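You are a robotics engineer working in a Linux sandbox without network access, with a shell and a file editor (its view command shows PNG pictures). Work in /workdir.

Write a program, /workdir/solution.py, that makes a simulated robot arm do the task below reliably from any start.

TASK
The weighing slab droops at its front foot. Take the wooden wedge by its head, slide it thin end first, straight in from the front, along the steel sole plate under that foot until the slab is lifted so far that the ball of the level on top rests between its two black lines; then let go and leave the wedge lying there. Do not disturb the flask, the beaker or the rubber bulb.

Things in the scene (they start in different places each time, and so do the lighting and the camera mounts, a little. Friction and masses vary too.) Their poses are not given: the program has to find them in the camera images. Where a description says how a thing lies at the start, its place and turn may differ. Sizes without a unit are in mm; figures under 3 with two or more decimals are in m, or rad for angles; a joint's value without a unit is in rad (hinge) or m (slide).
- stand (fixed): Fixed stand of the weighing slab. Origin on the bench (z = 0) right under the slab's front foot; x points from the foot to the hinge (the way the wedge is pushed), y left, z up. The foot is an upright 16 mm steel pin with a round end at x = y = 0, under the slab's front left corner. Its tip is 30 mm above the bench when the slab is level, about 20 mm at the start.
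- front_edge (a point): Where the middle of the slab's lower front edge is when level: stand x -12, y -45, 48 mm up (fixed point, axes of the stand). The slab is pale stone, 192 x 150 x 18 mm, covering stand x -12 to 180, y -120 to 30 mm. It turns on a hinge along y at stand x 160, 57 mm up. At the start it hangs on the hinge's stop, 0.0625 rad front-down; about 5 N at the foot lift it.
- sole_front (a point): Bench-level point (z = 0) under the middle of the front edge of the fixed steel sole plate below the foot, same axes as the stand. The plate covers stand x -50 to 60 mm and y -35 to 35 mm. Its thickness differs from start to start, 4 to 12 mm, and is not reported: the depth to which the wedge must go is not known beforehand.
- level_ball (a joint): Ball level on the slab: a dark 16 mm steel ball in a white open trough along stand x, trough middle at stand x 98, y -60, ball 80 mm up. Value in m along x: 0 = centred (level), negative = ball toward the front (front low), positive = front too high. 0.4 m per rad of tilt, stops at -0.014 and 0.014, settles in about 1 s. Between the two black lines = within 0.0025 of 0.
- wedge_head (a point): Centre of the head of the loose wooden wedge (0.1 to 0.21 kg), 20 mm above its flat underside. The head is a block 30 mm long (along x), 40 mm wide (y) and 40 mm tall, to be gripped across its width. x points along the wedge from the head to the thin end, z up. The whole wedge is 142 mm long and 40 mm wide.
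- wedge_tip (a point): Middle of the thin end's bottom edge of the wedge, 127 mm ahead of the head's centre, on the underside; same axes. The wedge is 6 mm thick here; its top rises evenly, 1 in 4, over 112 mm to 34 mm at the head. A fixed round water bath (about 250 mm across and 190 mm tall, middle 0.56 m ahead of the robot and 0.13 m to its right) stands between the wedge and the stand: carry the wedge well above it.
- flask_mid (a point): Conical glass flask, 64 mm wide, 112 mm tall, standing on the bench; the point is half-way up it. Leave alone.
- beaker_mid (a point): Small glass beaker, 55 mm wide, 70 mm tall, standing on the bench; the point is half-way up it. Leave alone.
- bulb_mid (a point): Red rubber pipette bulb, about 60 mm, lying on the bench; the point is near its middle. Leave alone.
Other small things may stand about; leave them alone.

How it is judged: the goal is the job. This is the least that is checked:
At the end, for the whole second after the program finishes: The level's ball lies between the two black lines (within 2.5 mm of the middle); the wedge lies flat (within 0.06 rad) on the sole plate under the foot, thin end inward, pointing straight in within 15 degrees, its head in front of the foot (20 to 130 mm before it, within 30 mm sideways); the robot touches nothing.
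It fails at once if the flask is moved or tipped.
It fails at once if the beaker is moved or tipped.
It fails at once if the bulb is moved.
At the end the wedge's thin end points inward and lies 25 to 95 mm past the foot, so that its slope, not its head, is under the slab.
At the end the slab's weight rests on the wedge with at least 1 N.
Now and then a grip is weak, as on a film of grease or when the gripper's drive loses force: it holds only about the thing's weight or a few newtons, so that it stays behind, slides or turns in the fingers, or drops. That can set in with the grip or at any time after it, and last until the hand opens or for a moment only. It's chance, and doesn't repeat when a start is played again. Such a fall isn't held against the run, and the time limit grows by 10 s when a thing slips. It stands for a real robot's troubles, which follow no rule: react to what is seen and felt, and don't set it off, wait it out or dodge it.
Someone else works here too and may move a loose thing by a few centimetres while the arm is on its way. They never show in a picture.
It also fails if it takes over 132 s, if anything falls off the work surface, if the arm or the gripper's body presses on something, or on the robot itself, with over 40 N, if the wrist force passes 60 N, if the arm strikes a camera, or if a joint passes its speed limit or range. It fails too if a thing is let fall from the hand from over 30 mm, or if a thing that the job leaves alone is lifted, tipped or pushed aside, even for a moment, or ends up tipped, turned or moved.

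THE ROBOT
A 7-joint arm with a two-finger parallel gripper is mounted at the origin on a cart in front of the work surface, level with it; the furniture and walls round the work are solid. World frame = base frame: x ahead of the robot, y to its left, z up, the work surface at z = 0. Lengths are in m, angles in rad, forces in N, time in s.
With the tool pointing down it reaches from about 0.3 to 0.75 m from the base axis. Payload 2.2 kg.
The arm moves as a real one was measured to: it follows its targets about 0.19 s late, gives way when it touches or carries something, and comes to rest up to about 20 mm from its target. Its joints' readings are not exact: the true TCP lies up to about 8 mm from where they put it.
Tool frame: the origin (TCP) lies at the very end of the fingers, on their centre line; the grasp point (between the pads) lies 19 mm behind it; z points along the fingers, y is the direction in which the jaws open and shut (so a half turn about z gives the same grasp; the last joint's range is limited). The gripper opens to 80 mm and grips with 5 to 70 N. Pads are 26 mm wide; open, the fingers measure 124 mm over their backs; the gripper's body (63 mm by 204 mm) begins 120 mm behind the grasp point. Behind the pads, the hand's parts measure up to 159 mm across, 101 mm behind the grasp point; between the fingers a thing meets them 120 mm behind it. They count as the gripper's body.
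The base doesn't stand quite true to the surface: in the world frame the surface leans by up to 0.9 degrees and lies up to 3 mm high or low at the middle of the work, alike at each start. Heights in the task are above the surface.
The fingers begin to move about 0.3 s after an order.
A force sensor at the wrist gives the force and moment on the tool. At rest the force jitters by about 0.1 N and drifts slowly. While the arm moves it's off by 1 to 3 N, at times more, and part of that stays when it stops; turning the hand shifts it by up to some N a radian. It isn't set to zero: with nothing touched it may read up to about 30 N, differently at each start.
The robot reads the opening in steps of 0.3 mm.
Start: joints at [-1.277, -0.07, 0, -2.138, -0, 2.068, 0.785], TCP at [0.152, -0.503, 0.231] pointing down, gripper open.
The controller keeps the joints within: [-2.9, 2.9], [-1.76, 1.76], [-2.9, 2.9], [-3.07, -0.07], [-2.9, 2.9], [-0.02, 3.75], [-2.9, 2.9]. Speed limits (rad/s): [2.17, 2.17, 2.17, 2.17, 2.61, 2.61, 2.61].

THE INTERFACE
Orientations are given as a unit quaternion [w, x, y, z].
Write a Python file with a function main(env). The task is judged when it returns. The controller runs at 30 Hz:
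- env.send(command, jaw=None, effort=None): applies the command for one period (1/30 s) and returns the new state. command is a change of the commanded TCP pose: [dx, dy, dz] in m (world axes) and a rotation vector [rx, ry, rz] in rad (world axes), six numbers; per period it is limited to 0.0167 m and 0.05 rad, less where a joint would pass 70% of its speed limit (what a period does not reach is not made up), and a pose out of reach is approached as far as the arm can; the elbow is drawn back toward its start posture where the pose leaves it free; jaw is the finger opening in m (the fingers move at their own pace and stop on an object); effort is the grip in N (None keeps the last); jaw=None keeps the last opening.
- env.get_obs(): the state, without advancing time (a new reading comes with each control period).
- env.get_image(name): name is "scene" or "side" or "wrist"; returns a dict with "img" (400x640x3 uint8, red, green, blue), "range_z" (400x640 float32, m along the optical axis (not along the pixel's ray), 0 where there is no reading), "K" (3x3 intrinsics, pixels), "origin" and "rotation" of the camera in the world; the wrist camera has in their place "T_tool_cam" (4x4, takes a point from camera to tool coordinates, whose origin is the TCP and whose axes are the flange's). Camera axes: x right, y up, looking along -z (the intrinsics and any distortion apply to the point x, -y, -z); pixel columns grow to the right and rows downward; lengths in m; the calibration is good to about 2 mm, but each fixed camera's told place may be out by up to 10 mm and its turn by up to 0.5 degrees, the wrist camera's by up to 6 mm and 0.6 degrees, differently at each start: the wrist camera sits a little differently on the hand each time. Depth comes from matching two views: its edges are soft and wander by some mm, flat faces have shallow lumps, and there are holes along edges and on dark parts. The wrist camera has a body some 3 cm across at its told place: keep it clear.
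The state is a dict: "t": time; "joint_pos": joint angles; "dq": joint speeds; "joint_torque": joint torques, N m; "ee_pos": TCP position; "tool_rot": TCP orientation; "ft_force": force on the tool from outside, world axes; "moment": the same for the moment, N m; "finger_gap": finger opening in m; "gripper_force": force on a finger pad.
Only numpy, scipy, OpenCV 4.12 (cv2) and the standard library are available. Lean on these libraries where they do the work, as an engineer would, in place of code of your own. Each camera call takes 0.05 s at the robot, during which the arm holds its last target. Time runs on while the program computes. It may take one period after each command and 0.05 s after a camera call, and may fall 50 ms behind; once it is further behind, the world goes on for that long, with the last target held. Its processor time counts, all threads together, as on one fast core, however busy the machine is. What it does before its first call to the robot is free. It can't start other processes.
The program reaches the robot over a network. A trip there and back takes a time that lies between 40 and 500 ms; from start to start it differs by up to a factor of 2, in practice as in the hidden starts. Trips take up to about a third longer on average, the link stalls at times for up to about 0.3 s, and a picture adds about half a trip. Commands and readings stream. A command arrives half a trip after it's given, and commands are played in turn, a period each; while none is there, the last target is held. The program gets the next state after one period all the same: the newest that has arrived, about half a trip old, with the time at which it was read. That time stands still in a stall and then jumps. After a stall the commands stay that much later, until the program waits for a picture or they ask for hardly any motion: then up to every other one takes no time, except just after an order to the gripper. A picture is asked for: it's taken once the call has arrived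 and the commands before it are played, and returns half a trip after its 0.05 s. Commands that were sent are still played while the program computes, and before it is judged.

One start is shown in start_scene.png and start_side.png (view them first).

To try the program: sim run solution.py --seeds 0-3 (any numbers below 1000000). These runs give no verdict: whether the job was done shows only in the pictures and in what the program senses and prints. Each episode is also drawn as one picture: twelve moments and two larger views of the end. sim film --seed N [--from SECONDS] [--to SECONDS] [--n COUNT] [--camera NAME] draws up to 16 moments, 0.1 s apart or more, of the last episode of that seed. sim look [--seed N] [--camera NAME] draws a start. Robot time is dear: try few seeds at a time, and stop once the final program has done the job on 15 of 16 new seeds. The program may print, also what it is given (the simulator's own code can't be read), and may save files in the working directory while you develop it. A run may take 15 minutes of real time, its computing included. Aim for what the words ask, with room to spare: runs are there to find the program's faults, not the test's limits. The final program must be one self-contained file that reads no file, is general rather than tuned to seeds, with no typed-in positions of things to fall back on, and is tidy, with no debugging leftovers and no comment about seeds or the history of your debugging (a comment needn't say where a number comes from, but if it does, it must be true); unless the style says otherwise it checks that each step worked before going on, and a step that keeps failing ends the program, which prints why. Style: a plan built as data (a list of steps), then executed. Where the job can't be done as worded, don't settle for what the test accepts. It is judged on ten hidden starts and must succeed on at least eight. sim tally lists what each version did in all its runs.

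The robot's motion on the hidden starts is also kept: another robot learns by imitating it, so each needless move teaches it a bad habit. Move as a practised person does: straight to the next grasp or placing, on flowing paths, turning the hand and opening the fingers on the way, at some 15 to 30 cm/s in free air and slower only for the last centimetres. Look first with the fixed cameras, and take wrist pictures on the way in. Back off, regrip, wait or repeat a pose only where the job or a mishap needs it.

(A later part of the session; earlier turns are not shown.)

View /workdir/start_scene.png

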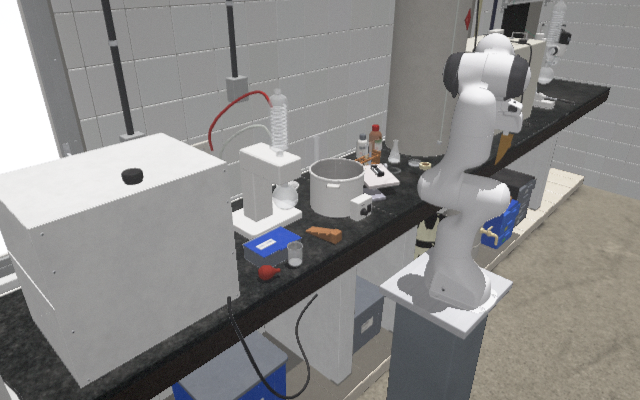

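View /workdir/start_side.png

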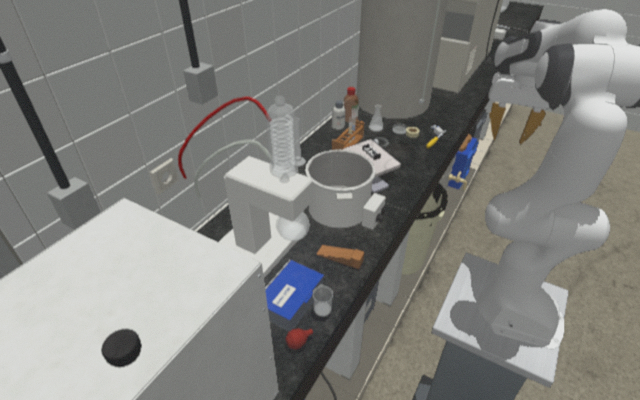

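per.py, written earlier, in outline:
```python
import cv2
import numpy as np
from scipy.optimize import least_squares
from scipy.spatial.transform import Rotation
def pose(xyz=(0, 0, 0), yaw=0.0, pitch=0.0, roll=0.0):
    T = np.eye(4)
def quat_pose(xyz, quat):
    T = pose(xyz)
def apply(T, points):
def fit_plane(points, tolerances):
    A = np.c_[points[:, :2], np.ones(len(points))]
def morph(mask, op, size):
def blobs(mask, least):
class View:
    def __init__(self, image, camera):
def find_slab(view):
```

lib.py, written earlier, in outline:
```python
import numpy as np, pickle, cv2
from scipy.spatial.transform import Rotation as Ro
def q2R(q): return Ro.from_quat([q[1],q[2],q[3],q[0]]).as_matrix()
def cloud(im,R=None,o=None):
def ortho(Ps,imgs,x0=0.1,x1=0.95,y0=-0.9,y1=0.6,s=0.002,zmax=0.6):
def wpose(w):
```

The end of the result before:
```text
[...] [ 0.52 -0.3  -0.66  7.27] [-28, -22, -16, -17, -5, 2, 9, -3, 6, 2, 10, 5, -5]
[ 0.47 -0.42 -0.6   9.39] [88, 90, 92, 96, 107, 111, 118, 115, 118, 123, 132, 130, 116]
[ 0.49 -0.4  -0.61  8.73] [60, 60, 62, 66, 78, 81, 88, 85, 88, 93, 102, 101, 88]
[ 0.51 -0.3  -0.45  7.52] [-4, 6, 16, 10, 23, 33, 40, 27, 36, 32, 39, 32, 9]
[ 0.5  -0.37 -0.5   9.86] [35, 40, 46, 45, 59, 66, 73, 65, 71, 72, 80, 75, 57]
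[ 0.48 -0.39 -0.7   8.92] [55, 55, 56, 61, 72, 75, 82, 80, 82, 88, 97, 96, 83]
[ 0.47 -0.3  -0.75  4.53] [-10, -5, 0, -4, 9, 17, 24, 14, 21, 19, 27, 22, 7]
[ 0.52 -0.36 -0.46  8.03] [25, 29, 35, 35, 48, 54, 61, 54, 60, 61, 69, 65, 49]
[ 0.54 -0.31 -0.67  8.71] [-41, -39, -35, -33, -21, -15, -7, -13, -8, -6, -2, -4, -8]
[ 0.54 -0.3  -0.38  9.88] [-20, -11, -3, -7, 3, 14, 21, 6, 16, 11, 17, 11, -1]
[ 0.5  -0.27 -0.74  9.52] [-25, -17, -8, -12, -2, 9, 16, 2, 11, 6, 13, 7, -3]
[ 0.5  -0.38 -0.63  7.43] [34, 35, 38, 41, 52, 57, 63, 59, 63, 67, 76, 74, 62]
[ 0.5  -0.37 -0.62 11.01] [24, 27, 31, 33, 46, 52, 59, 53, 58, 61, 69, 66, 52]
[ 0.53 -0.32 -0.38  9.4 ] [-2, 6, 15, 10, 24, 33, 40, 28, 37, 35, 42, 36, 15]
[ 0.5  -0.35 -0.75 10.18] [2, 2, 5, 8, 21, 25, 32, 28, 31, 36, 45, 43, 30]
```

```bash
cd /workdir; cat > idn.py <<'E'
from per import *
from lib import fk,keys,q2R
import pickle,glob,os
np.set_printoptions(precision=4,suppress=True,linewidth=190)
st=np.load('stands.npy');rows=[]
for f,s in zip(sorted(glob.glob('d/[qr]_*'),key=os.path.getmtime),st):
    d=pickle.load(open(f,'rb'));w=d['w'][1 if 'q_' in f else 0];K=w['K'];T=w['T_tool_cam']
    h,sa,va=cv2.split(cv2.cvtColor(w['img'],cv2.COLOR_RGB2HSV));z=w['range_z']
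    m=(h>15)&(h<26)&(sa>140)&(va>35)&morph((z>0)&(z<.215),cv2.MORPH_DILATE,17)
    m=morph(m,cv2.MORPH_OPEN,3)
    v,u=np.nonzero(m);R=[];px=[]
    for side in(-1,1):
        k=(u-362)*side>0;i=np.argmin(v[k]+side*.6*u[k]);a,b=u[k][i],v[k][i];px+=[a,b]
        R.append(T[:3,:3]@[(a-K[0,2])/K[0,0],(K[1,2]-b)/K[0,0],-1])
    R=np.array(R);R/=R[:,2:];L=w['obs']['finger_gap']/(R[1,1]-R[0,1]);mid=T[:3,3]+L*R.mean(0)
    vv,uu=np.indices(z.shape);P=apply(T,np.dstack([(uu-K[0,2])/K[0,0]*z,(K[1,2]-vv)/K[0,0]*z,-z]))
    me=morph(m,cv2.MORPH_ERODE,9)&(z>0)
    inner=me&(abs(P[...,1]-.04)<.009)&(P[...,0]<.003)&(P[...,2]>-.06);top=me&(P[...,1]<-.045)&(P[...,2]>-.06)
    b=np.r_[s[4:6],0]-q2R(w['obs']['tool_rot'])@mid
    print(np.array(px),mid,np.median(P[inner],0),np.median(P[top],0),b[:2],np.percentile(h[me],[5,95]));rows.append(np.r_[mid,b[:2],s[4:6],np.median(P[top],0)[0]])
print(np.mean(rows,0),np.std(rows,0),np.std(rows[4:],0))
for zz in np.arange(0,-.13,-.01):
    k=me&(abs(P[...,2]-zz)<.005)&(P[...,1]<0)
    if k.sum()>5:print(round(zz,2),np.percentile(P[k][:,0],[50,95]),np.percentile(P[k][:,1],[2,98]))
# tracking
A=[];B=[]
for k in keys[:4]:
    d=pickle.load(open(f'd/q_{k}.pkl','rb'));log=d['log'];i0=0
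    for n in(79,73,79):
        seg=log[i0:i0+n];i0+=n;t=np.array([o['t'] for _,_,o in seg]);tc=np.arange(n)/30;tc+=np.percentile(t-tc,80)
        dq=np.array([abs(o['dq']).max() for _,_,o in seg]);print(k,'starts',(t[np.argmax(dq>.03)]-tc[0]).round(2),end=' ')
        o=seg[-1][2];F,Ts=fk(o['joint_pos'],.2053,True);J=np.array([np.r_[np.cross(t[:3,2],F[:3,3]-t[:3,3]),t[:3,2]] for t in Ts]).T
        o=d['w'][[79,152,231].index(i0)]['obs']
        e=np.r_[o['ee_pos']-seg[-1][0],Rotation.from_matrix(q2R(o['tool_rot'])@Rotation.from_quat(seg[-1][1]).as_matrix().T).as_rotvec()]
        print(np.linalg.pinv(J)@e,(o['joint_pos']-seg[-22][2]['joint_pos']).round(3),e[:3])
E
python3 idn.py
```

```text
[270 235 435 234] [ 0.0105 -0.0053 -0.0035] [-0.003   0.0349 -0.0419] [ 0.0093 -0.0529 -0.0455] [ 0.5734 -0.1333] [17. 18.]
[278 231 444 230] [ 0.0128 -0.0012 -0.0042] [-0.0027  0.0395 -0.0403] [ 0.0115 -0.053  -0.0473] [ 0.575  -0.1322] [18. 19.]
[281 237 444 238] [ 0.0084 -0.0001 -0.0017] [-0.0046  0.0399 -0.041 ] [ 0.0075 -0.0523 -0.0469] [ 0.5747 -0.1358] [18. 19.]
[281 237 446 236] [ 0.0096  0.0001 -0.0038] [-0.0041  0.0408 -0.0413] [ 0.0083 -0.0518 -0.0484] [ 0.5754 -0.1309] [18. 19.]
[278 225 444 225] [ 0.0154 -0.0012 -0.0036] [-0.0018  0.0396 -0.0406] [ 0.0129 -0.053  -0.0478] [ 0.5731 -0.1301] [18. 19.]
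[282 220 446 220] [ 0.0171  0.0005 -0.0008] [-0.0008  0.0408 -0.0405] [ 0.016  -0.0519 -0.0478] [ 0.5751 -0.1312] [17. 19.]
[281 233 449 232] [ 0.0125  0.0004 -0.0066] [-0.003   0.041  -0.0415] [ 0.0111 -0.0509 -0.0486] [ 0.573  -0.1295] [18. 19.]
[275 232 441 231] [ 0.0123 -0.0027 -0.0043] [-0.0023  0.0374 -0.0416] [ 0.0111 -0.0528 -0.0462] [ 0.5718 -0.1305] [18. 19.]
[275 233 440 234] [ 0.011  -0.0028 -0.0035] [-0.0031  0.0371 -0.0405] [ 0.0099 -0.0532 -0.0476] [ 0.5741 -0.1323] [17. 18.]
[283 230 450 230] [ 0.0134  0.0013 -0.0052] [-0.0026  0.0417 -0.0414] [ 0.0113 -0.0484 -0.0502] [ 0.5752 -0.1328] [17. 19.]
[271 234 433 233] [ 0.01   -0.0052 -0.    ] [-0.0045  0.0357 -0.0393] [ 0.0078 -0.0543 -0.045 ] [ 0.5738 -0.1291] [18. 19.]
[283 237 446 237] [ 0.0086  0.0009 -0.0016] [-0.0054  0.0414 -0.04  ] [ 0.0066 -0.0525 -0.0477] [ 0.5737 -0.1329] [18. 19.]
[276 228 444 228] [ 0.0146 -0.002  -0.0061] [-0.0019  0.0386 -0.0413] [ 0.0132 -0.0521 -0.0482] [ 0.5737 -0.1298] [18. 19.]
[285 231 452 231] [ 0.0129  0.0023 -0.0054] [-0.0023  0.0422 -0.0421] [ 0.0115 -0.0492 -0.0511] [ 0.5752 -0.133 ] [18. 19.]
[281 236 447 236] [ 0.0102  0.0002 -0.0048] [-0.0007  0.0407 -0.0537] [ 0.0091 -0.0499 -0.053 ] [ 0.5749 -0.1306] [17. 18.]
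[265 232 436 232] [ 0.0137 -0.0068 -0.0097] [ 0.0008  0.0334 -0.0541] [ 0.0119 -0.0531 -0.0495] [ 0.5716 -0.1301] [17. 19.]
[276 225 446 225] [ 0.0166 -0.0017 -0.0079] [-0.001   0.038  -0.0421] [ 0.0152 -0.052  -0.0485] [ 0.5741 -0.133 ] [18. 18.]
[276 238 443 238] [ 0.0096 -0.0021 -0.0061] [nan nan nan] [ 0.0079 -0.0499 -0.0479] [ 0.5726 -0.1323] [17. 19.]
[280 238 448 241] [ 0.0093 -0.     -0.0075] [-0.0047  0.0405 -0.0408] [ 0.0076 -0.0514 -0.0488] [ 0.5757 -0.131 ] [18. 19.]
[272 232 438 232] [ 0.0121 -0.0041 -0.0044] [-0.0029  0.0358 -0.0401] [ 0.0107 -0.0453 -0.0477] [ 0.5754 -0.1333] [18. 19.]
[ 0.012  -0.0015 -0.0045  0.5741 -0.1317  0.5835 -0.1342  0.0105] [0.0025 0.0024 0.0024 0.0012 0.0016 0.0023 0.0031 0.0025] [0.0025 0.0024 0.0025 0.0012 0.0014 0.0024 0.0031 0.0026]
-0.02 [0.0105 0.0115] [-0.0442 -0.0436]
-0.03 [0.0028 0.0112] [-0.0446 -0.0429]
-0.04 [0.0061 0.0117] [-0.0453 -0.0429]
-0.05 [0.0053 0.0118] [-0.0453 -0.043 ]
-0.06 [0.0064 0.0117] [-0.0458 -0.0433]
-0.07 [0.0078 0.012 ] [-0.0514 -0.0435]
-0.08 [0.011  0.0122] [-0.0794 -0.0435]
-0.09 [0.0112 0.0122] [-0.0791 -0.0435]
-0.1 [0.0112 0.0122] [-0.078  -0.0434]
-0.11 [0.0111 0.0122] [-0.0799 -0.0437]
-0.12 [0.0117 0.0124] [-0.0803 -0.0444]
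515400 starts 0.8 [-0.0053  0.0149  0.0037  0.0132 -0.0044 -0.0121  0.0194] [ 0.116 -0.001 -0.038 -0.041  0.031  0.111 -0.067] [ 0.0007 -0.0008 -0.0035]
515400 starts 0.69 [ 0.0017  0.018  -0.0045  0.0019  0.0031  0.0222 -0.0084] [ 0.119 -0.185  0.002 -0.056  0.008 -0.115 -0.   ] [ 0.0047 -0.003  -0.0011]
515400 starts 0.73 [-0.0048 -0.0183 -0.0159 -0.0119 -0.0139 -0.0175 -0.028 ] [ 0.049  0.128  0.082 -0.002  0.037  0.125  0.055] [-0.0047 -0.0086 -0.0016]
497504 starts 0.63 [-0.0054  0.0153  0.0039  0.0134 -0.0049 -0.012   0.0198] [ 0.065  0.    -0.037 -0.015  0.007  0.041 -0.022] [ 0.0007 -0.001  -0.0036]
497504 starts 0.47 [ 0.001   0.0182 -0.0037  0.002   0.0025  0.0225 -0.0077] [ 0.055 -0.067 -0.009 -0.026  0.    -0.034 -0.   ] [ 0.0047 -0.0032 -0.0011]
497504 starts 0.53 [-0.0047 -0.0182 -0.0159 -0.0122 -0.0138 -0.0172 -0.028 ] [ 0.016  0.063  0.03  -0.     0.012  0.056  0.02 ] [-0.0048 -0.0086 -0.0017]
521327 starts 0.83 [-0.0053  0.016   0.0037  0.0138 -0.0046 -0.0119  0.0196] [ 0.134 -0.002 -0.035 -0.053  0.039  0.136 -0.079] [ 0.0008 -0.001  -0.0037]
521327 starts 0.69 [ 0.0017  0.0178 -0.0044  0.0018  0.0032  0.0222 -0.0083] [ 0.147 -0.25   0.005 -0.079  0.01  -0.155 -0.   ] [ 0.0047 -0.0029 -0.0011]
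521327 starts 0.74 [-0.0047 -0.0181 -0.0159 -0.0121 -0.0138 -0.0173 -0.028 ] [ 0.061  0.144  0.098 -0.006  0.047  0.145  0.065] [-0.0048 -0.0086 -0.0017]
510454 starts 0.63 [-0.0054  0.016   0.0038  0.0138 -0.0048 -0.0119  0.0197] [ 0.068 -0.    -0.038 -0.016  0.009  0.045 -0.026] [ 0.0008 -0.001  -0.0037]
510454 starts 0.49 [ 0.0016  0.0178 -0.0045  0.0018  0.0028  0.0223 -0.0088] [ 0.058 -0.072 -0.01  -0.027  0.001 -0.037 -0.   ] [ 0.0046 -0.0031 -0.0011]
510454 starts 0.54 [-0.0047 -0.0182 -0.0159 -0.0122 -0.0138 -0.0172 -0.028 ] [0.017 0.066 0.032 0.    0.013 0.059 0.021] [-0.0048 -0.0086 -0.0017]
numpy/_core/fromnumeric.py:3860: RuntimeWarning: Mean of empty slice.
  return _methods._mean(a, axis=axis, dtype=dtype,
numpy/_core/_methods.py:136: RuntimeWarning: invalid value encountered in divide
  ret = um.true_divide(
```

```bash
cd /workdir; cat > solution.py <<'E'
"""Level the weighing slab by sliding the wooden wedge under its front foot.

Poses are 4x4 matrices in a bench frame: the robot's frame, levelled in each picture so
that the bench is z = 0. The wedge's origin is on its underside, below the head's centre.
The job is the list PLAN at the end of the file.
"""
from collections import Counter, deque, namedtuple
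from itertools import product

import cv2
import numpy as np
from scipy import ndimage
from scipy.optimize import least_squares
from scipy.spatial import cKDTree
from scipy.spatial.transform import Rotation

DT = 1 / 30
FAST, NEAR, SLOW, CREEP = 0.28, 0.15, 0.05, 0.025      # speeds, m/s
TURN_PER_METRE = 3.5                                   # a speed of 1 m/s allows this in rad/s

TIP_X, HEAD_HALF, HALF_WIDTH, HEAD_TOP = 0.127, 0.015, 0.020, 0.040
TIP_TOP, SLOPE = 0.006, 0.25
FOOT_LEVEL, FOOT_START, FOOT_RADIUS = 0.030, 0.020, 0.008
HINGE, SLAB_TOP, DROOP = (0.160, 0, 0.057), 0.066, -0.0625
PLATE_FRONT = -0.050
BALL, BALL_RADIUS, BALL_PER_RAD = (0.098, -0.060, 0.080), 0.008, 0.4
BALL_PER_DEPTH = BALL_PER_RAD * SLOPE / HINGE[0]

OPEN, AJAR = 0.080, 0.056
FIRM, LIGHT = 60, 14                                   # grips, N
FINGER_CORNER = (0.012, 0, -0.004)                     # between the tips' corners as pictured
TILT = np.radians(15)                                  # the hand leans back from the wedge
TRAVEL_Z, HOVER_Z, MIN_REACH = 0.275, 0.19, 0.40
LANDING = -0.026                                       # depth at which the wedge is set down
MARGIN = 0.010                                         # room kept between hand and bath


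class Setback(Exception):
    """A step did not work; `remedy` names the entry of REMEDIES to go on with."""

    def __init__(self, reason, remedy=None):
        super().__init__(reason)
        self.remedy = remedy


# ---------------------------------------------------------------- geometry

inv = np.linalg.inv


def pose(xyz=(0, 0, 0), yaw=0.0, pitch=0.0, roll=0.0):
    T = np.eye(4)
    T[:3, :3] = Rotation.from_euler("ZYX", [yaw, pitch, roll]).as_matrix()
    T[:3, 3] = xyz
    return T


def quat_pose(xyz, wxyz):
    T = pose(xyz)
    T[:3, :3] = Rotation.from_quat(np.roll(wxyz, -1)).as_matrix()
    return T


def angles(T):
    """Yaw, pitch (nose down is positive) and roll."""
    return Rotation.from_matrix(T[:3, :3]).as_euler("ZYX")


def apply(T, points):
    return np.asarray(points) @ T[:3, :3].T + T[:3, 3]


def difference(A, B):
    """The shift and rotation vector that take B to A."""
    turn = Rotation.from_matrix(A[:3, :3] @ B[:3, :3].T).as_rotvec()
    return np.r_[A[:3, 3] - B[:3, 3], turn]


def moved(T, change):
    out = T.copy()
    out[:3, 3] += change[:3]
    out[:3, :3] = Rotation.from_rotvec(change[3:]).as_matrix() @ T[:3, :3]
    return out


def at_height(T, z):
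    return pose((0, 0, z - T[2, 3])) @ T


def raised(T, dz):
    return pose((0, 0, dz)) @ T


def pitched_about(point, pitch):
    return pose(point, pitch=pitch) @ pose(np.negative(point))


def azimuth(point):
    return np.arctan2(point[1], point[0])


def wedge_top(x):
    return np.where(x < HEAD_HALF, HEAD_TOP, TIP_TOP + SLOPE * (TIP_X - x))


def depth_for(foot_height, plate):
    """How far past the foot the tip of a flat wedge lies when it holds the foot this high."""
    round_end = FOOT_RADIUS * (np.hypot(1, SLOPE) - 1)
    return (foot_height - plate - TIP_TOP - round_end) / SLOPE


def grip_pose(tilt, lean=0.0):
    """The tool in the wedge's frame, tilted back and leaning to the right."""
    return pose((0.004, 0, 0.022 if lean else 0.013), roll=lean) @ pose(pitch=-tilt, roll=np.pi)


def arc(start, end):
    """Two waypoints at travel height that swing round the robot's base."""
    points = []
    for share in (0.25, 0.75):
        T = at_height(moved(start, share * difference(end, start)), TRAVEL_Z)
        T[:2, 3] *= max(1, MIN_REACH / np.hypot(*T[:2, 3]))
        points.append((T, FAST))
    return points


# ---------------------------------------------------------------- seeing

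def morph(mask, operation, size):
    return cv2.morphologyEx(mask.astype(np.uint8), operation, np.ones((size, size), np.uint8)) > 0


def blobs(mask, least):
    """The largest connected parts of a mask, largest first."""
    _, labels, stats, _ = cv2.connectedComponentsWithStats(mask.astype(np.uint8))
    areas = stats[1:, cv2.CC_STAT_AREA]
    return [labels == i + 1 for i in np.argsort(-areas)[:6] if areas[i] >= least]


def fit_plane(points, tolerances):
    """(a, b, c) of z = ax + by + c, dropping outliers at each tolerance in turn."""
    points = points[::max(1, len(points) // 5000)]
    A = np.c_[points[:, :2], np.ones(len(points))]
    keep = np.ones(len(points), bool)
    for tolerance in tolerances:
        plane = np.linalg.lstsq(A[keep], points[keep, 2], rcond=None)[0]
        keep = abs(points[:, 2] - A @ plane) < tolerance
    return plane


class View:
    """One picture, with its points in the bench frame."""

    def __init__(self, image, camera, pivot):
        """The picture is levelled about `pivot`; `levelling` is the change made there."""
        self.K, self.range = image["K"], image["range_z"]
        self.rgb = image["img"].astype(np.float32)
        hue, saturation, value = cv2.split(cv2.cvtColor(image["img"], cv2.COLOR_RGB2HSV))
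        self.wood = (hue > 6) & (hue < 16) & (saturation > 90) & (value > 45)
        self.pale = (saturation < 70) & (value > 110)
        v, u = np.indices(self.range.shape)
        local = pixel_rays(self.K, u, v) * self.range[..., None]

        dark = apply(camera, local[(self.range > 0) & (value < 120) & (saturation < 110)][::7])
        reach = np.hypot(dark[:, 0], dark[:, 1])
        bench = dark[(abs(dark[:, 2]) < 0.035) & (reach > 0.3) & (reach < 0.9)]
        if len(bench) < 200:
            raise Setback("the bench is not in the picture")
        a, b, c = fit_plane(bench, (0.02, 0.01, 0.006, 0.004, 0.003, 0.002, 0.002, 0.002))
        self.levelling = np.array([0, 0, -(a * pivot[0] + b * pivot[1] + c), -b, a, 0])
        self.camera = moved(pose(pivot), self.levelling) @ inv(pose(pivot)) @ camera
        self.points = apply(self.camera, local)
        self.height = np.where(self.range > 0, self.points[..., 2], -1)

    def pixels(self, points):
        """Rows and columns at which points appear."""
        x, y, z = np.moveaxis(apply(inv(self.camera), points), -1, 0)
        return np.array([self.K[1, 2] + self.K[1, 1] * y / z, self.K[0, 2] - self.K[0, 0] * x / z])

    def sample(self, layer, points, order=0):
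        return ndimage.map_coordinates(layer, self.pixels(points), order=order)

    def seen_at(self, points):
        """The measured points on the lines of sight through `points`; NaN without a reading."""
        seen = np.stack([self.sample(self.points[..., i], points) for i in range(3)], -1)
        return np.where(self.sample(self.range, points)[..., None] > 0, seen, np.nan)

    def solids(self, above):
        """Thinned points of whatever stands higher than `above`, without the smeared edges."""
        spread = cv2.morphologyEx(self.range, cv2.MORPH_GRADIENT, np.ones((3, 3), np.uint8))
        points = self.points[(self.height > above) & (self.height < 0.5) & (self.range > 0.24)
                             & (spread < 0.025 * self.range)]
        points = points[np.hypot(points[:, 0], points[:, 1]) < 0.8]
        cells = np.round(points / 0.008).astype(int) @ (1, 1000, 1000000)
        _, first, count = np.unique(cells, return_index=True, return_counts=True)
        return points[first[count > 1]]


def pixel_rays(K, u, v):
    return np.stack([(u - K[0, 2]) / K[0, 0], (K[1, 2] - v) / K[1, 1], -np.ones(np.shape(u))], -1)


def camera_mount(image, gap):
    """The wrist camera's pose on the tool, corrected by where it sees the open fingertips."""
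    mount, depth = image["T_tool_cam"], image["range_z"]
    hue, saturation, value = cv2.split(cv2.cvtColor(image["img"], cv2.COLOR_RGB2HSV))
    close = morph((depth > 0) & (depth < 0.215), cv2.MORPH_DILATE, 17)
    fingers = close & (hue > 15) & (hue < 26) & (saturation > 140) & (value > 35)
    v, u = np.nonzero(morph(fingers, cv2.MORPH_OPEN, 3))
    rays = pixel_rays(image["K"], u, v) @ mount[:3, :3].T
    rays /= rays[:, 2:]
    across = mount[1, 3] - mount[2, 3] * rays[:, 1]
    if not (np.any(across < 0) and np.any(across > 0)):
        return mount
    left, right = (rays[np.argmin(np.where(side * across > 0, v + 0.6 * side * u, np.inf))]
                   for side in (-1, 1))
    error = mount[:3, 3] + gap / (right[1] - left[1]) * (left + right) / 2 - FINGER_CORNER
    return pose(-error) @ mount if np.linalg.norm(error) < 0.012 else mount


def edge(start, end, outward, face, count=14):
    """Rows of point, direction, outward normal and side-face height along a top edge."""
    along = np.subtract(end, start)
    rest = np.r_[along / np.linalg.norm(along), outward, face]
    return np.c_[np.linspace(start, end, count), np.tile(rest, (count, 1))]


def edge_evidence(view, T, edges, layer, reach):
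    """Where `layer` falls off near a model's edges: rows of point, normal, offset and doubt."""
    top, along, outward, face = edges[:, :3], edges[:, 3:6], edges[:, 6:9], edges[:, 9]
    sight = (inv(T) @ view.camera)[:3, 3] - top
    face_width = face * np.maximum(0, np.sum(sight * outward, 1) / abs(sight[:, 2]))
    steps = np.linspace(-reach, reach, 49)
    scans = apply(T, top[:, None] + steps[:, None] * outward[:, None])
    profile = view.sample(layer, scans, order=1)
    best = np.argmin(ndimage.gaussian_filter1d(profile, 1.5, axis=1, order=1), axis=1)
    rise = apply(inv(T), view.seen_at(scans))[..., 2] - top[:, 2:]
    good = ((abs(rise[:, 0]) < reach) & ~np.any(rise > reach, 1) & (profile[:, -1] != 0)
            & (profile[:, -1] < 0.65 * profile[:, 0]) & (abs(steps[best]) < 0.9 * reach))
    normal = np.cross(along, sight)
    normal /= np.sum(normal * outward, 1)[:, None]
    return np.c_[top, normal, steps[best] - face_width / 2, 0.0005 + face_width][good]


def adjusted(T, evidence, freedom):
    """T moved to fit the evidence; `freedom` is how far each of six axes may be off."""
    point, normal, offset, doubt = evidence[:, :3], evidence[:, 3:6], evidence[:, 6], evidence[:, 7]
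    A = np.vstack([np.c_[normal, np.cross(point, normal)] * freedom / doubt[:, None], np.eye(6)])
    b = np.r_[offset / doubt, np.zeros(6)]
    fit = least_squares(lambda x: A @ x - b, np.zeros(6), lambda x: A.copy(), loss="soft_l1",
                        ftol=1e-4)
    return T @ moved(np.eye(4), fit.x * freedom)


WEDGE_EDGES = np.vstack(
    [edge((x, -0.014, wedge_top(x)), (x, 0.014, wedge_top(x)), (np.sign(x), 0, 0), wedge_top(x))
     for x in (-HEAD_HALF, TIP_X)]
    + [edge((a, y, wedge_top(a)), (b, y, wedge_top(b)), (0, np.sign(y), 0), wedge_top(a), 8)
       for y in (-HALF_WIDTH, HALF_WIDTH)
       for a, b in ((-0.011, 0.011), (0.022, 0.052), (0.056, 0.086), (0.090, 0.122))])
WEDGE_FACE = np.array([(x, y, wedge_top(x)) for y in np.linspace(-0.012, 0.012, 7)
                       for x in np.r_[-0.008:0.008:5j, 0.024:0.120:25j]])


def face_evidence(view, wedge, reach):
    """The measured offsets of the wedge's top faces, in the form of edge_evidence."""
    points = apply(wedge, WEDGE_FACE)
    normal = np.where(WEDGE_FACE[:, :1] < HEAD_HALF, (0, 0, 1), (SLOPE, 0, 1))
    offset = np.sum((apply(inv(wedge), view.seen_at(points)) - WEDGE_FACE) * normal, 1)
    good = view.sample(view.wood, points) & (abs(offset) < reach)
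    return np.c_[WEDGE_FACE, normal, offset, np.full(len(offset), 0.001)][good]


def fit_wedge(view, wedge):
    """The wedge's pose from a guess, or None if the picture does not bear it out."""
    red, green, blue = cv2.split(view.rgb)
    woodiness = np.maximum(red - green - 0.5 * (green - blue), 1)
    for reach in (0.012, 0.008, 0.006):
        evidence = np.vstack([edge_evidence(view, wedge, WEDGE_EDGES, woodiness, reach),
                              face_evidence(view, wedge, reach)])
        wedge = adjusted(wedge, evidence, [0.01] * 3 + [0.1] * 3)
    return wedge if len(face_evidence(view, wedge, 0.002)) > 35 else None


def spot_wedge(view):
    """The rough pose of a wedge that lies on the bench, or None."""
    for blob in blobs(morph(view.wood & (view.height > -0.01), cv2.MORPH_CLOSE, 3), 120):
        points = view.points[morph(blob, cv2.MORPH_ERODE, 3) & (view.height > -0.01)]
        if len(points) < 50 or np.percentile(points[:, 2], 90) > 0.058:
            continue
        middle = points[:, :2].mean(0)
        axis = np.linalg.eigh(np.cov(points[:, :2].T))[1][:, 1]
        along = (points[:, :2] - middle) @ axis
        slope = np.polyfit(along, points[:, 2], 1)[0]
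        if slope > 0:
            axis, along = -axis, -along
        back, front = np.percentile(along, (1, 99))
        if 0.08 < front - back < 0.17 and 0.15 < abs(slope) < 0.4:
            return pose((*(middle + axis * (front + 0.003 - TIP_X)), 0), azimuth(axis))
    return None


def spot_slab(view):
    """The middle of the widest pale, flat patch at the slab's height, or None."""
    points = view.points[view.pale & (abs(view.height - 0.061) < 0.012)]
    bins = np.arange(-0.8, 0.8, 0.012)
    grid = np.histogram2d(points[:, 0], points[:, 1], (bins, bins))[0] > 0
    patches = blobs(morph(grid, cv2.MORPH_OPEN, 3), 40)
    return bins[np.argwhere(patches[0])].mean(0) + 0.006 if patches else None


SLAB_EDGES = np.vstack(
    [edge((-0.012, -0.115, SLAB_TOP), (-0.012, -0.045, SLAB_TOP), (-1, 0, 0), 0.018, 20)]
    + [edge((-0.006, y, SLAB_TOP), (0.130, y, SLAB_TOP), (0, np.sign(y), 0), 0.018, 28)
       for y in (-0.120, 0.030)])


def fit_stand(view, stand, plate, tilt):
    """The stand's pose from a guess, by the edges of the slab and the sole plate."""
    edges = np.vstack(
        [np.c_[apply(pitched_about(HINGE, tilt), SLAB_EDGES[:, :3]), SLAB_EDGES[:, 3:]],
         edge((PLATE_FRONT, -0.032, plate), (PLATE_FRONT, 0.032, plate), (-1, 0, 0), plate, 33)]
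        + [edge((-0.046, y, plate), (-0.018, y, plate), (0, np.sign(y), 0), plate, 10)
           for y in (-0.035, 0.035)])
    for reach in (0.012, 0.007):
        evidence = edge_evidence(view, stand, edges, view.rgb[..., 2] + 1, reach)
        stand = adjusted(stand, evidence, [0.003, 0.003, 0, 0, 0, 0.01])
    return stand


def find_stand(view, near):
    """The stand's pose and the plate's thickness from a picture of the drooping slab."""
    around = np.linalg.norm(view.points[..., :2] - near, axis=2) < 0.16
    mask = morph(view.pale & around & (abs(view.height - 0.061) < 0.009), cv2.MORPH_CLOSE, 3)
    tops = blobs(morph(mask, cv2.MORPH_OPEN, 13), 4000)
    if not tops:
        raise Setback("the wrist camera does not see the slab")
    points = view.points[tops[0] & (view.range > 0)]
    uphill = azimuth(fit_plane(points, (0.004, 0.002, 0.002)))
    yaw = np.radians(cv2.minAreaRect(points[:, :2].astype(np.float32))[2])
    yaw += np.round((uphill - yaw) / (np.pi / 2)) * np.pi / 2
    front, right, _ = np.percentile(apply(pose(yaw=-yaw), points), 0.5, axis=0)
    stand = pose(yaw=yaw) @ pose((front + 0.010, right + 0.118, 0))
    for _ in range(2):
        plate = plate_thickness(view, stand)
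        if plate is None:
            raise Setback("the wrist camera does not see the sole plate")
        stand = fit_stand(view, stand, plate, DROOP)
    return stand, plate


def patch(view, stand, xs, ys, z):
    """Measured points, in the stand's frame, on a rectangle expected near height z."""
    grid = np.stack(np.meshgrid(np.linspace(*xs, 40), np.linspace(*ys, 60), z), -1).reshape(-1, 3)
    points = apply(inv(stand), view.seen_at(apply(stand, grid)))
    return points[abs(points[:, 2] - z) < 0.012]


def plate_thickness(view, stand):
    heights = patch(view, stand, (-0.044, -0.024), (-0.028, 0.028), 0.008)[:, 2]
    return np.median(heights) if len(heights) > 300 and np.median(heights) > 0.002 else None


def slab_tilt(view, stand):
    """The slab's tilt (front low is negative) from the height of its front part, or None."""
    points = patch(view, stand, (-0.005, 0.040), (-0.105, 0.020), 0.063)
    if len(points) < 200:
        return None
    return np.median((points[:, 2] - SLAB_TOP) / (HINGE[0] - points[:, 0]))


def read_ball(view, slab):
    """The ball's place along the trough: where a dark disc of its size fits best, or None."""
    places = np.arange(-0.017, 0.017, 0.0002)
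    centres = apply(slab, BALL + np.outer(places, (1, 0, 0)))
    plane = np.linalg.svd([apply(slab, BALL) - view.camera[:3, 3]])[2][1:]
    turn = np.linspace(0, 2 * np.pi, 48, endpoint=False)
    ring = np.c_[np.cos(turn), np.sin(turn)] @ plane
    inner, outer = (view.sample(view.rgb[..., 1], centres[:, None] + radius * ring, order=1)
                    for radius in (BALL_RADIUS - 0.001, BALL_RADIUS + 0.001))
    score = np.sqrt(np.maximum(outer - inner, 0)).mean(1)
    return places[np.argmax(score)] if score.max() > 3 else None


def find_bath(view):
    """Middle and outer radius of the bath's rim, and its height."""
    rim = view.points[(abs(view.height - 0.188) < 0.010) & (view.range > 0.24)]
    if len(rim) < 300:
        raise Setback("the wrist camera does not see the bath's rim")
    rim = rim[::len(rim) // 300]
    fit = least_squares(lambda c: np.hypot(*(rim[:, :2] - c[:2]).T) - c[2],
                        [*np.median(rim[:, :2], axis=0), 0.1], loss="soft_l1", f_scale=0.003)
    if not 0.09 < fit.x[2] < 0.14:
        raise Setback("the bath's rim does not look as described")
    return fit.x[:2], fit.x[2] + 0.006, np.percentile(rim[:, 2], 80) + 0.002


# ---------------------------------------------------------------- keeping clear

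class Surroundings:
    """The bath as a solid cylinder, and the points of what stands round it."""

    def __init__(self, view):
        self.middle, self.radius, self.top = find_bath(view)
        points = view.solids(above=0.075)
        self.points = points[abs(np.hypot(*(points[:, :2] - self.middle).T) - self.radius - 0.04)
                             < 0.04]
        turn, z = (a.ravel() for a in np.meshgrid(np.linspace(0, 2 * np.pi, 120),
                                                   np.arange(self.top, 0.06, -0.012)))
        radius = np.where(z > self.top - 0.015, self.radius, self.radius - 0.007)
        wall = np.c_[self.middle + radius[:, None] * np.c_[np.cos(turn), np.sin(turn)], z]
        self.points = np.vstack([self.points, wall])

    def room(self, tool, gap=AJAR):
        """The least distance from the hand: boxes for its body, camera and fingers."""
        boxes = [((0, 0, -0.185), (0.0315, 0.102, 0.046)),
                 ((0.060, -0.023, -0.186), (0.026, 0.018, 0.018)),
                 ((0, 0, -0.107), (0.014, gap / 2 + 0.040, 0.032)),
                 ((0, 0, -0.038), (0.014, gap / 2 + 0.022, 0.038))]
        local = apply(inv(tool), self.points)
        return min(np.linalg.norm(np.maximum(abs(local - middle) - half, 0), axis=1).min()
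                   for middle, half in boxes)


def lifting_place(wedge, tall):
    """A pose near the wedge from which it and the hand can rise past the tall things."""
    outline = [(x, y, 0) for x in (0.04, 0.08, TIP_X) for y in (-HALF_WIDTH, HALF_WIDTH)]
    outline += [(0, -0.102, 0), (0, 0.102, 0)]
    shifts = np.array(list(product(np.linspace(-0.05, 0.03, 9), np.linspace(-0.05, 0.05, 11), [0])))
    cramped = np.maximum(0, MIN_REACH - np.linalg.norm((wedge[:3, 3] + shifts)[:, :2], axis=1))
    options = []
    for turn in np.linspace(-0.6, 0.6, 13):
        T = wedge @ pose(yaw=turn)
        room = tall.query((apply(T, outline) + shifts[:, None])[..., :2],
                          distance_upper_bound=0.045)[0].min(1)
        merit = (np.minimum(room, 0.045) - 0.15 * np.linalg.norm(shifts, axis=1)
                 - 0.015 * abs(turn) - 2 * cramped)
        options.append((merit.max(), pose(shifts[np.argmax(merit)]) @ T))
    return max(options, key=lambda option: option[0])[1]


# ---------------------------------------------------------------- moving

class Arm:
    """Streams smooth paths and trims the command so that the soft arm keeps to them."""

    def __init__(self, env):
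        self.env, self.state = env, env.get_obs()
        self.goal = self.sent = self.reported()
        self.trim = np.zeros(6)
        self.levelling = np.zeros(6)
        self.delay = 0.5
        self.history = deque([(self.goal, self.trim)] * 50, maxlen=50)
        self.mount = None

    def reported(self):
        return quat_pose(self.state["ee_pos"], self.state["tool_rot"])

    @property
    def tool(self):
        return moved(self.reported(), self.levelling)

    def picture(self, name):
        asked = self.state["t"]
        image = self.env.get_image(name)
        self.state = self.env.get_obs()
        waited = self.state["t"] - asked
        self.delay = (self.delay + np.clip(0.2 + waited / 1.6, 0.25, 0.85)) / 2
        self.history.extend([(self.goal, self.trim)] * round(waited / DT))
        return image

    def look_from(self, name):
        image = self.picture(name)
        return View(image, quat_pose(image["origin"], image["rotation"]), (0, 0, 0))

    def look(self):
        self.wait(0.27)
        image = self.picture("wrist")
        if self.mount is None:
            self.mount = camera_mount(image, self.state["finger_gap"])
        view = View(image, self.reported() @ self.mount, self.state["ee_pos"])
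        self.levelling = view.levelling
        return view

    def send(self, jaw=None, effort=None):
        command = moved(self.goal, self.trim)
        self.state = self.env.send(difference(command, self.sent), jaw, effort)
        self.sent = command
        self.history.append((self.goal, self.trim))

    def retrim(self, gains):
        """Compare the reading with the goal it belongs to, which is one delay old."""
        lag = round(self.delay / DT)
        past = list(self.history)[-lag - 9:-lag + 4]
        places = np.array([goal[:3, 3] for goal, _ in past])
        misses = np.linalg.norm(places - self.state["ee_pos"], axis=1)
        goal, trim = past[np.argmin(misses + 1e-5 * abs(np.arange(len(past)) - 8))]
        speed = np.linalg.norm(places[-1] - places[0]) / (len(past) * DT)
        rate = 0.11 * np.array(gains) / (1 + (speed / 0.12) ** 2)
        wanted = trim + difference(goal, self.reported())
        limit = np.repeat([0.025, 0.06], 3)
        self.trim = np.clip(self.trim + rate * (wanted - self.trim), -limit, limit)

    def wait(self, seconds, jaw=None, effort=None):
        for _ in range(max(1, round(seconds / DT))):
            self.send(jaw, effort)
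            jaw = effort = None

    def follow(self, waypoints, jaw=None, watch=None, touching=False, blend=0.45):
        """Pass through (pose, speed) waypoints with rounded corners, calling `watch` on the way."""
        start = self.goal
        knots = np.array([np.zeros(6)] + [difference(moved(T, -self.levelling), start)
                                          for T, _ in waypoints])
        legs = np.linalg.norm(np.diff(knots, axis=0).reshape(-1, 2, 3), axis=2)
        spans = np.max(legs / (1, TURN_PER_METRE), axis=1) / [speed for _, speed in waypoints]
        times = np.r_[0, np.cumsum(spans + 1e-6)]
        window = np.hanning(round(blend / DT) + 2)[1:-1]
        ticks = np.arange(2 - len(window), times[-1] / DT + len(window)) * DT
        path = [np.convolve(np.interp(ticks, times, axis), window / window.sum(), "valid")
                for axis in knots.T]
        for change in np.transpose(path):
            self.goal = moved(start, change)
            self.retrim([1, 1, 1, 0.3, 0.3, 0.3] if touching else [1] * 6)
            self.send(jaw)
            jaw = None
            if watch:
                watch()

    def settle(self, tolerance, watch=None, axes=np.eye(3), patience=1.2):
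        """Hold the goal until the hand is within `tolerance` of it along `axes`."""
        for _ in range(round((self.delay + patience) / DT)):
            if np.linalg.norm(axes @ (self.goal[:3, 3] - self.state["ee_pos"])) < tolerance:
                return
            self.retrim([1, 1, 1, 0.3, 0.3, 0.3])
            self.send()
            if watch:
                watch()

    def give_way(self):
        """Drop the goal and the trim, so that the hand stops pressing."""
        self.goal, self.trim = self.sent, np.zeros(6)
        self.history.extend([(self.reported(), self.trim)] * self.history.maxlen)
        self.follow([(self.tool, FAST)], blend=0.15)

    def force_guard(self, limit, remedy):
        """A watch that gives way if the wrist force changes by more than `limit` from now."""
        rest = self.state["ft_force"].copy()

        def watch():
            if np.linalg.norm(self.state["ft_force"] - rest) > limit:
                self.give_way()
                raise Setback("the hand met something in its way", remedy)
        return watch

    def close(self, effort):
        """Shut the fingers; True if they stop on something as wide as the wedge."""
        self.wait(0.3, 0.0, effort)
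        gaps = deque(maxlen=4)
        for _ in range(75):
            self.send()
            gaps.append(self.state["finger_gap"])
            if len(gaps) == 4 and np.ptp(gaps) < 5e-4 and self.state["gripper_force"] > effort / 2:
                break
        return self.holds()

    def holds(self):
        return 0.034 < self.state["finger_gap"] < 0.052

    def release(self, gap):
        held = self.state["finger_gap"]
        self.send(gap)
        for _ in range(60):
            if self.state["finger_gap"] > min(held + 0.004, gap - 0.002):
                return
            self.send()
        raise Setback("the fingers do not open")


# ---------------------------------------------------------------- the steps

class Job:
    """What is known so far, and the steps that act on it."""

    def __init__(self, env):
        self.arm = Arm(env)
        self.wedge = self.origin = None       # the wedge now, and where it was picked up
        self.slab_middle = self.stand = self.plate = None
        self.tall = self.surroundings = None
        self.hold = None                      # the tool in the wedge's frame
        self.skew = 0.0                       # the wedge's turn away from the bath
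        self.depth = None                     # how far the tip is past the foot
        self.correction = 0.0                 # extra depth that the ball has asked for

    @property
    def full_depth(self):
        return depth_for(FOOT_LEVEL, self.plate) + self.correction

    def seat(self, depth, skew):
        """The wedge flat on the plate. A skewed one also keeps a little to the right."""
        side = -min(0.005, 0.1 * skew)
        return self.stand @ pose((0, side, self.plate), skew) @ pose((depth - TIP_X, 0, 0))

    def resting(self, depth, skew):
        """Like `seat`, but tipped over the plate's edge as far as the foot and bench allow."""
        slack = max(0, depth_for(FOOT_START, self.plate) - depth) * SLOPE
        pivot = TIP_X - depth + PLATE_FRONT
        tip = min(slack / -PLATE_FRONT, self.plate / (pivot + HEAD_HALF))
        return self.seat(depth, skew) @ pitched_about((pivot, 0, 0), -tip)

    def free_depth(self, skew):
        """How far the present grip can take the wedge before the hand nears the bath."""
        landing = self.seat(LANDING, skew) @ self.hold
        if any(self.surroundings.room(raised(landing, z)) < MARGIN for z in (0.02, 0.05, 0.09)):
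            return LANDING
        reached = LANDING
        for depth in np.linspace(LANDING, self.full_depth, 16):
            if self.surroundings.room(self.seat(depth, skew) @ self.hold) < MARGIN:
                break
            reached = depth
        return reached

    def choose_way_in(self):
        """The least skew that allows one stroke, or else that gets the tip under the foot."""
        for skews, needed in (((0, 2, 4), self.full_depth), (range(0, 22, 2), 0.006)):
            for skew in np.radians(skews):
                if self.free_depth(skew) >= needed:
                    return skew
        raise Setback("the bath leaves the hand no room in front of the stand", "put down")

    def leaning_grip(self, wedge):
        """The grip that leans away from the bath just enough to finish the stroke."""
        places = [moved(wedge, share * difference(self.seat(self.full_depth + 0.004, 0), wedge))
                  for share in (0, 0.5, 1)]
        for lean in np.radians(range(0, 32, 2)):
            grip = grip_pose(TILT - lean / 4, lean)
            if all(self.surroundings.room(place @ grip) > MARGIN for place in places):
                break
        return grip

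    def keep_hold(self):
        if not self.arm.holds():
            raise Setback("the wedge slipped out of the fingers", "search")

    def sliding_watch(self):
        guard = self.arm.force_guard(30, "back out")

        def watch():
            guard()
            self.keep_hold()
        return watch

    def survey(self):
        for name in ("side", "scene"):
            view = self.arm.look_from(name)
            if self.tall is None:
                points = view.solids(above=0.11)
                self.tall = cKDTree(points[points[:, 0] > 0.35, :2])
            if self.wedge is None:
                self.wedge = spot_wedge(view)
            if self.slab_middle is None:
                self.slab_middle = spot_slab(view)
            if self.wedge is not None and self.slab_middle is not None:
                return
        raise Setback("the fixed cameras do not show both the wedge and the slab")

    def inspect_stand(self):
        facing = pose((*self.slab_middle, TRAVEL_Z), azimuth(self.slab_middle))
        self.arm.follow([(facing @ pose((-0.13, 0.08, 0), 0.1, -TILT, np.pi), FAST)], OPEN)
        view = self.arm.look()
        self.stand, self.plate = find_stand(view, self.slab_middle)
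        self.surroundings = Surroundings(view)

    def approach_wedge(self):
        for _ in range(3):
            above = self.wedge @ grip_pose(TILT) @ pose((0, 0, -0.09))
            path = [(above, FAST)]
            if np.linalg.norm(difference(above, self.arm.tool)[:2]) > 0.1:
                path = arc(self.arm.tool, above) + [(at_height(above, 0.2), FAST)] + path
            self.arm.follow(path)
            view = self.arm.look()
            guess = spot_wedge(view)
            found = fit_wedge(view, self.wedge if guess is None else guess)
            if found is None and guess is None:
                break
            expected, self.wedge = self.wedge, guess if found is None else found
            if found is not None and np.linalg.norm(difference(found, expected)[:2]) < 0.045:
                return
        raise Setback("the wedge is not where it was seen", "search")

    def grip_wedge(self):
        for tilt in TILT + np.radians([0, 4, 8, 12]):
            self.hold = grip_pose(tilt)
            grip = self.wedge @ self.hold
            if self.surroundings.room(grip, OPEN) > MARGIN:
                break
        guard = self.arm.force_guard(14, "search")
        self.arm.follow([(grip @ pose((0, 0, -0.05)), NEAR), (grip @ pose((0, 0, -0.025)), NEAR),
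                         (grip, SLOW)], watch=guard)
        self.arm.settle(0.006, guard)
        if not self.arm.close(FIRM):
            raise Setback("the fingers missed the wedge's head", "search")
        self.origin = self.wedge

    def carry_wedge(self):
        self.skew = self.choose_way_in()
        shaft = lifting_place(self.wedge, self.tall) @ self.hold
        hover = at_height(self.seat(LANDING, self.skew), HOVER_Z) @ self.hold
        self.arm.follow([(raised(self.arm.tool, 0.025), NEAR), (raised(shaft, 0.07), FAST),
                         (at_height(shaft, 0.23), FAST), *arc(shaft, hover), (hover, FAST)],
                        watch=self.keep_hold)

    def check_grip(self):
        view = self.arm.look()
        self.keep_hold()
        self.stand = fit_stand(view, self.stand, self.plate, DROOP)
        expected = self.arm.tool @ inv(self.hold)
        turned = [expected @ pitched_about((0, 0, 0.027), a) for a in np.arange(-0.12, 0.5, 0.06)]
        found = fit_wedge(view, max(turned, key=lambda T: len(face_evidence(view, T, 0.006))))
        if found is None or np.any(abs(difference(found, expected)) > [0.014] * 3 + [0.15] * 3):
            raise Setback("the wedge has shifted in the fingers", "put down")
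        self.hold = inv(found) @ self.arm.tool

    def slide_in(self):
        self.skew = self.choose_way_in()
        free = self.free_depth(self.skew)
        self.one_stroke = free >= self.full_depth
        self.depth = min(free, self.full_depth - (0.010 if self.one_stroke else 0.025))
        landing = self.seat(LANDING, self.skew) @ self.hold
        under = self.seat(min(0.004, self.depth), self.skew) @ self.hold
        watch = self.sliding_watch()
        self.arm.follow([(raised(landing, 0.09), FAST), (raised(landing, 0.025), NEAR),
                         (landing, SLOW), (under, SLOW),
                         (self.resting(self.depth, self.skew) @ self.hold, SLOW)], watch=watch)
        self.arm.settle(0.004, watch, self.stand[:3, :1].T)

    def measure(self):
        """Find the wedge on the plate; returns how much farther it has to go."""
        view = self.arm.look()
        found = fit_wedge(view, self.arm.tool @ inv(self.hold))
        if found is None:
            raise Setback("the wedge is not seen between the fingers", "search")
        tilt = slab_tilt(view, self.stand)
        self.stand = fit_stand(view, self.stand, self.plate, DROOP if tilt is None else tilt)
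        self.wedge, self.hold = found, inv(found) @ self.arm.tool
        foot = (inv(found) @ self.stand)[:3, 3]
        self.depth = TIP_X - foot[0]
        if abs(foot[1]) > 0.015:
            raise Setback("the wedge is passing beside the foot", "back out")
        return self.full_depth - self.depth

    def lean_from_bath(self):
        if self.one_stroke:
            return
        self.measure()
        self.hold, self.skew = self.leaning_grip(self.wedge), 0.0
        self.arm.release(AJAR)
        self.arm.follow([(self.wedge @ self.hold, NEAR)], jaw=AJAR + 0.008)
        self.arm.settle(0.003)
        if not self.arm.close(LIGHT):
            raise Setback("the fingers missed the wedge's head", "search")
        self.push_to(self.full_depth - 0.008)

    def push_to(self, depth):
        watch = self.sliding_watch()
        self.arm.follow([(self.seat(depth, self.skew) @ self.hold, CREEP)], watch=watch,
                        touching=True, blend=0.3)
        self.arm.settle(0.001, watch, self.stand[:3, :1].T)

    def level_slab(self):
        for _ in range(6):
            if abs(self.measure()) < 0.0015:
                return
            self.push_to(self.full_depth)
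        raise Setback("the wedge does not reach its depth", "search")

    def let_go(self):
        self.arm.release(AJAR + 0.004)
        clear = self.arm.tool @ pose((0, 0, -0.06))
        above = self.stand @ pose((-0.01, -0.05, 0.16), 0, -TILT, np.pi)
        self.arm.follow([(clear, NEAR), (raised(clear, 0.03), FAST), (above, FAST)])

    def check_level(self):
        view = self.arm.look()
        tilt = slab_tilt(view, self.stand)
        if tilt is None:
            raise Setback("the wrist camera does not see the slab")
        self.stand = fit_stand(view, self.stand, self.plate, tilt)
        ball = read_ball(view, self.stand @ pitched_about(HINGE, tilt))
        print("ball", ball, tilt * BALL_PER_RAD)


Step = namedtuple("Step", "name action")

PLAN = [
    Step("survey", Job.survey),
    Step("inspect stand", Job.inspect_stand),
    Step("approach wedge", Job.approach_wedge),
    Step("grip wedge", Job.grip_wedge),
    Step("carry wedge", Job.carry_wedge),
    Step("check grip", Job.check_grip),
    Step("slide in", Job.slide_in),
    Step("lean from bath", Job.lean_from_bath),
    Step("level slab", Job.level_slab),
    Step("let go", Job.let_go),
    Step("check level", Job.check_level),
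]


def main(env):
    job = Job(env)
    for step in PLAN:
        try:
            step.action(job)
        except Setback as setback:
            print(step.name, setback)
            return
E
cat > off.py <<'E'
from solution import *
import glob,os,pickle,time
np.set_printoptions(precision=4,suppress=True,linewidth=190)
f3=lambda T:None if T is None else np.r_[T[:2,3],np.degrees(angles(T)[0]).round(1)]
for f in sorted(glob.glob('d/[qr]_*'),key=os.path.getmtime):
    d=pickle.load(open(f,'rb'));w=d['w'][1 if 'q_' in f else 0];o=[]
    for n in('scene','side'):
        v=View(d[n],quat_pose(d[n]['origin'],d[n]['rotation']),(0,0,0));W=spot_wedge(v);m=spot_slab(v);o+=[f3(W),m]
    P=v.solids(.11);t0=time.process_time();L=lifting_place(W,cKDTree(P[P[:,0]>.35,:2]));t1=time.process_time()
    print(f,*o,'lift',f3(L))
    M=camera_mount(w,.0806);v=View(w,quat_pose(w['obs']['ee_pos'],w['obs']['tool_rot'])@M,w['obs']['ee_pos'])
    j=Job.__new__(Job);j.correction=0;j.stand,j.plate=find_stand(v,m);j.surroundings=s=Surroundings(v);j.hold=grip_pose(TILT);t2=time.process_time()
    try: sk=j.choose_way_in()
    except Setback: sk=.4
    t3=time.process_time();fd=j.free_depth(sk);g=j.leaning_grip(j.seat(fd,sk))
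    print('     ',f3(j.stand),round(j.plate,4),s.middle,round(s.radius,4),len(s.points),'tilt %.4f'%slab_tilt(v,j.stand),'ball',np.round(read_ball(v,j.stand@pitched_about(HINGE,DROOP)) or 9,4),'skew %.0f free %.3f/%.3f lean %.0f'%(np.degrees(sk),fd,j.full_depth,np.degrees(np.arcsin(g[1,2]))),np.diff([t0,t1,t2,t3]))
    if 'q_' in f:
        w=d['w'][2];v=View(w,quat_pose(w['obs']['ee_pos'],w['obs']['tool_rot'])@M,w['obs']['ee_pos']);g=spot_wedge(v);W=fit_wedge(v,g);print('      wedge',f3(g),W[:3,3],angles(W))
E
OMP_NUM_THREADS=1 python3 off.py
```

```text
d/q_497504.pkl None [ 0.6037 -0.4217] [  0.4083   0.0982 -10.7   ] None lift [  0.4083   0.0982 -16.4   ]
Traceback (most recent call last):
  File "/workdir/off.py", line 12, in <module>
    j=Job.__new__(Job);j.correction=0;j.stand,j.plate=find_stand(v,m);j.surroundings=s=Surroundings(v);j.hold=grip_pose(TILT);t2=time.process_time()
                                                      ~~~~~~~~~~^^^^^
  File "/workdir/solution.py", line 333, in find_stand
    around = np.linalg.norm(view.points[..., :2] - near, axis=2) < 0.16
                            ~~~~~~~~~~~~~~~~~~~~~^~~~~~
TypeError: unsupported operand type(s) for -: 'float' and 'NoneType'
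```

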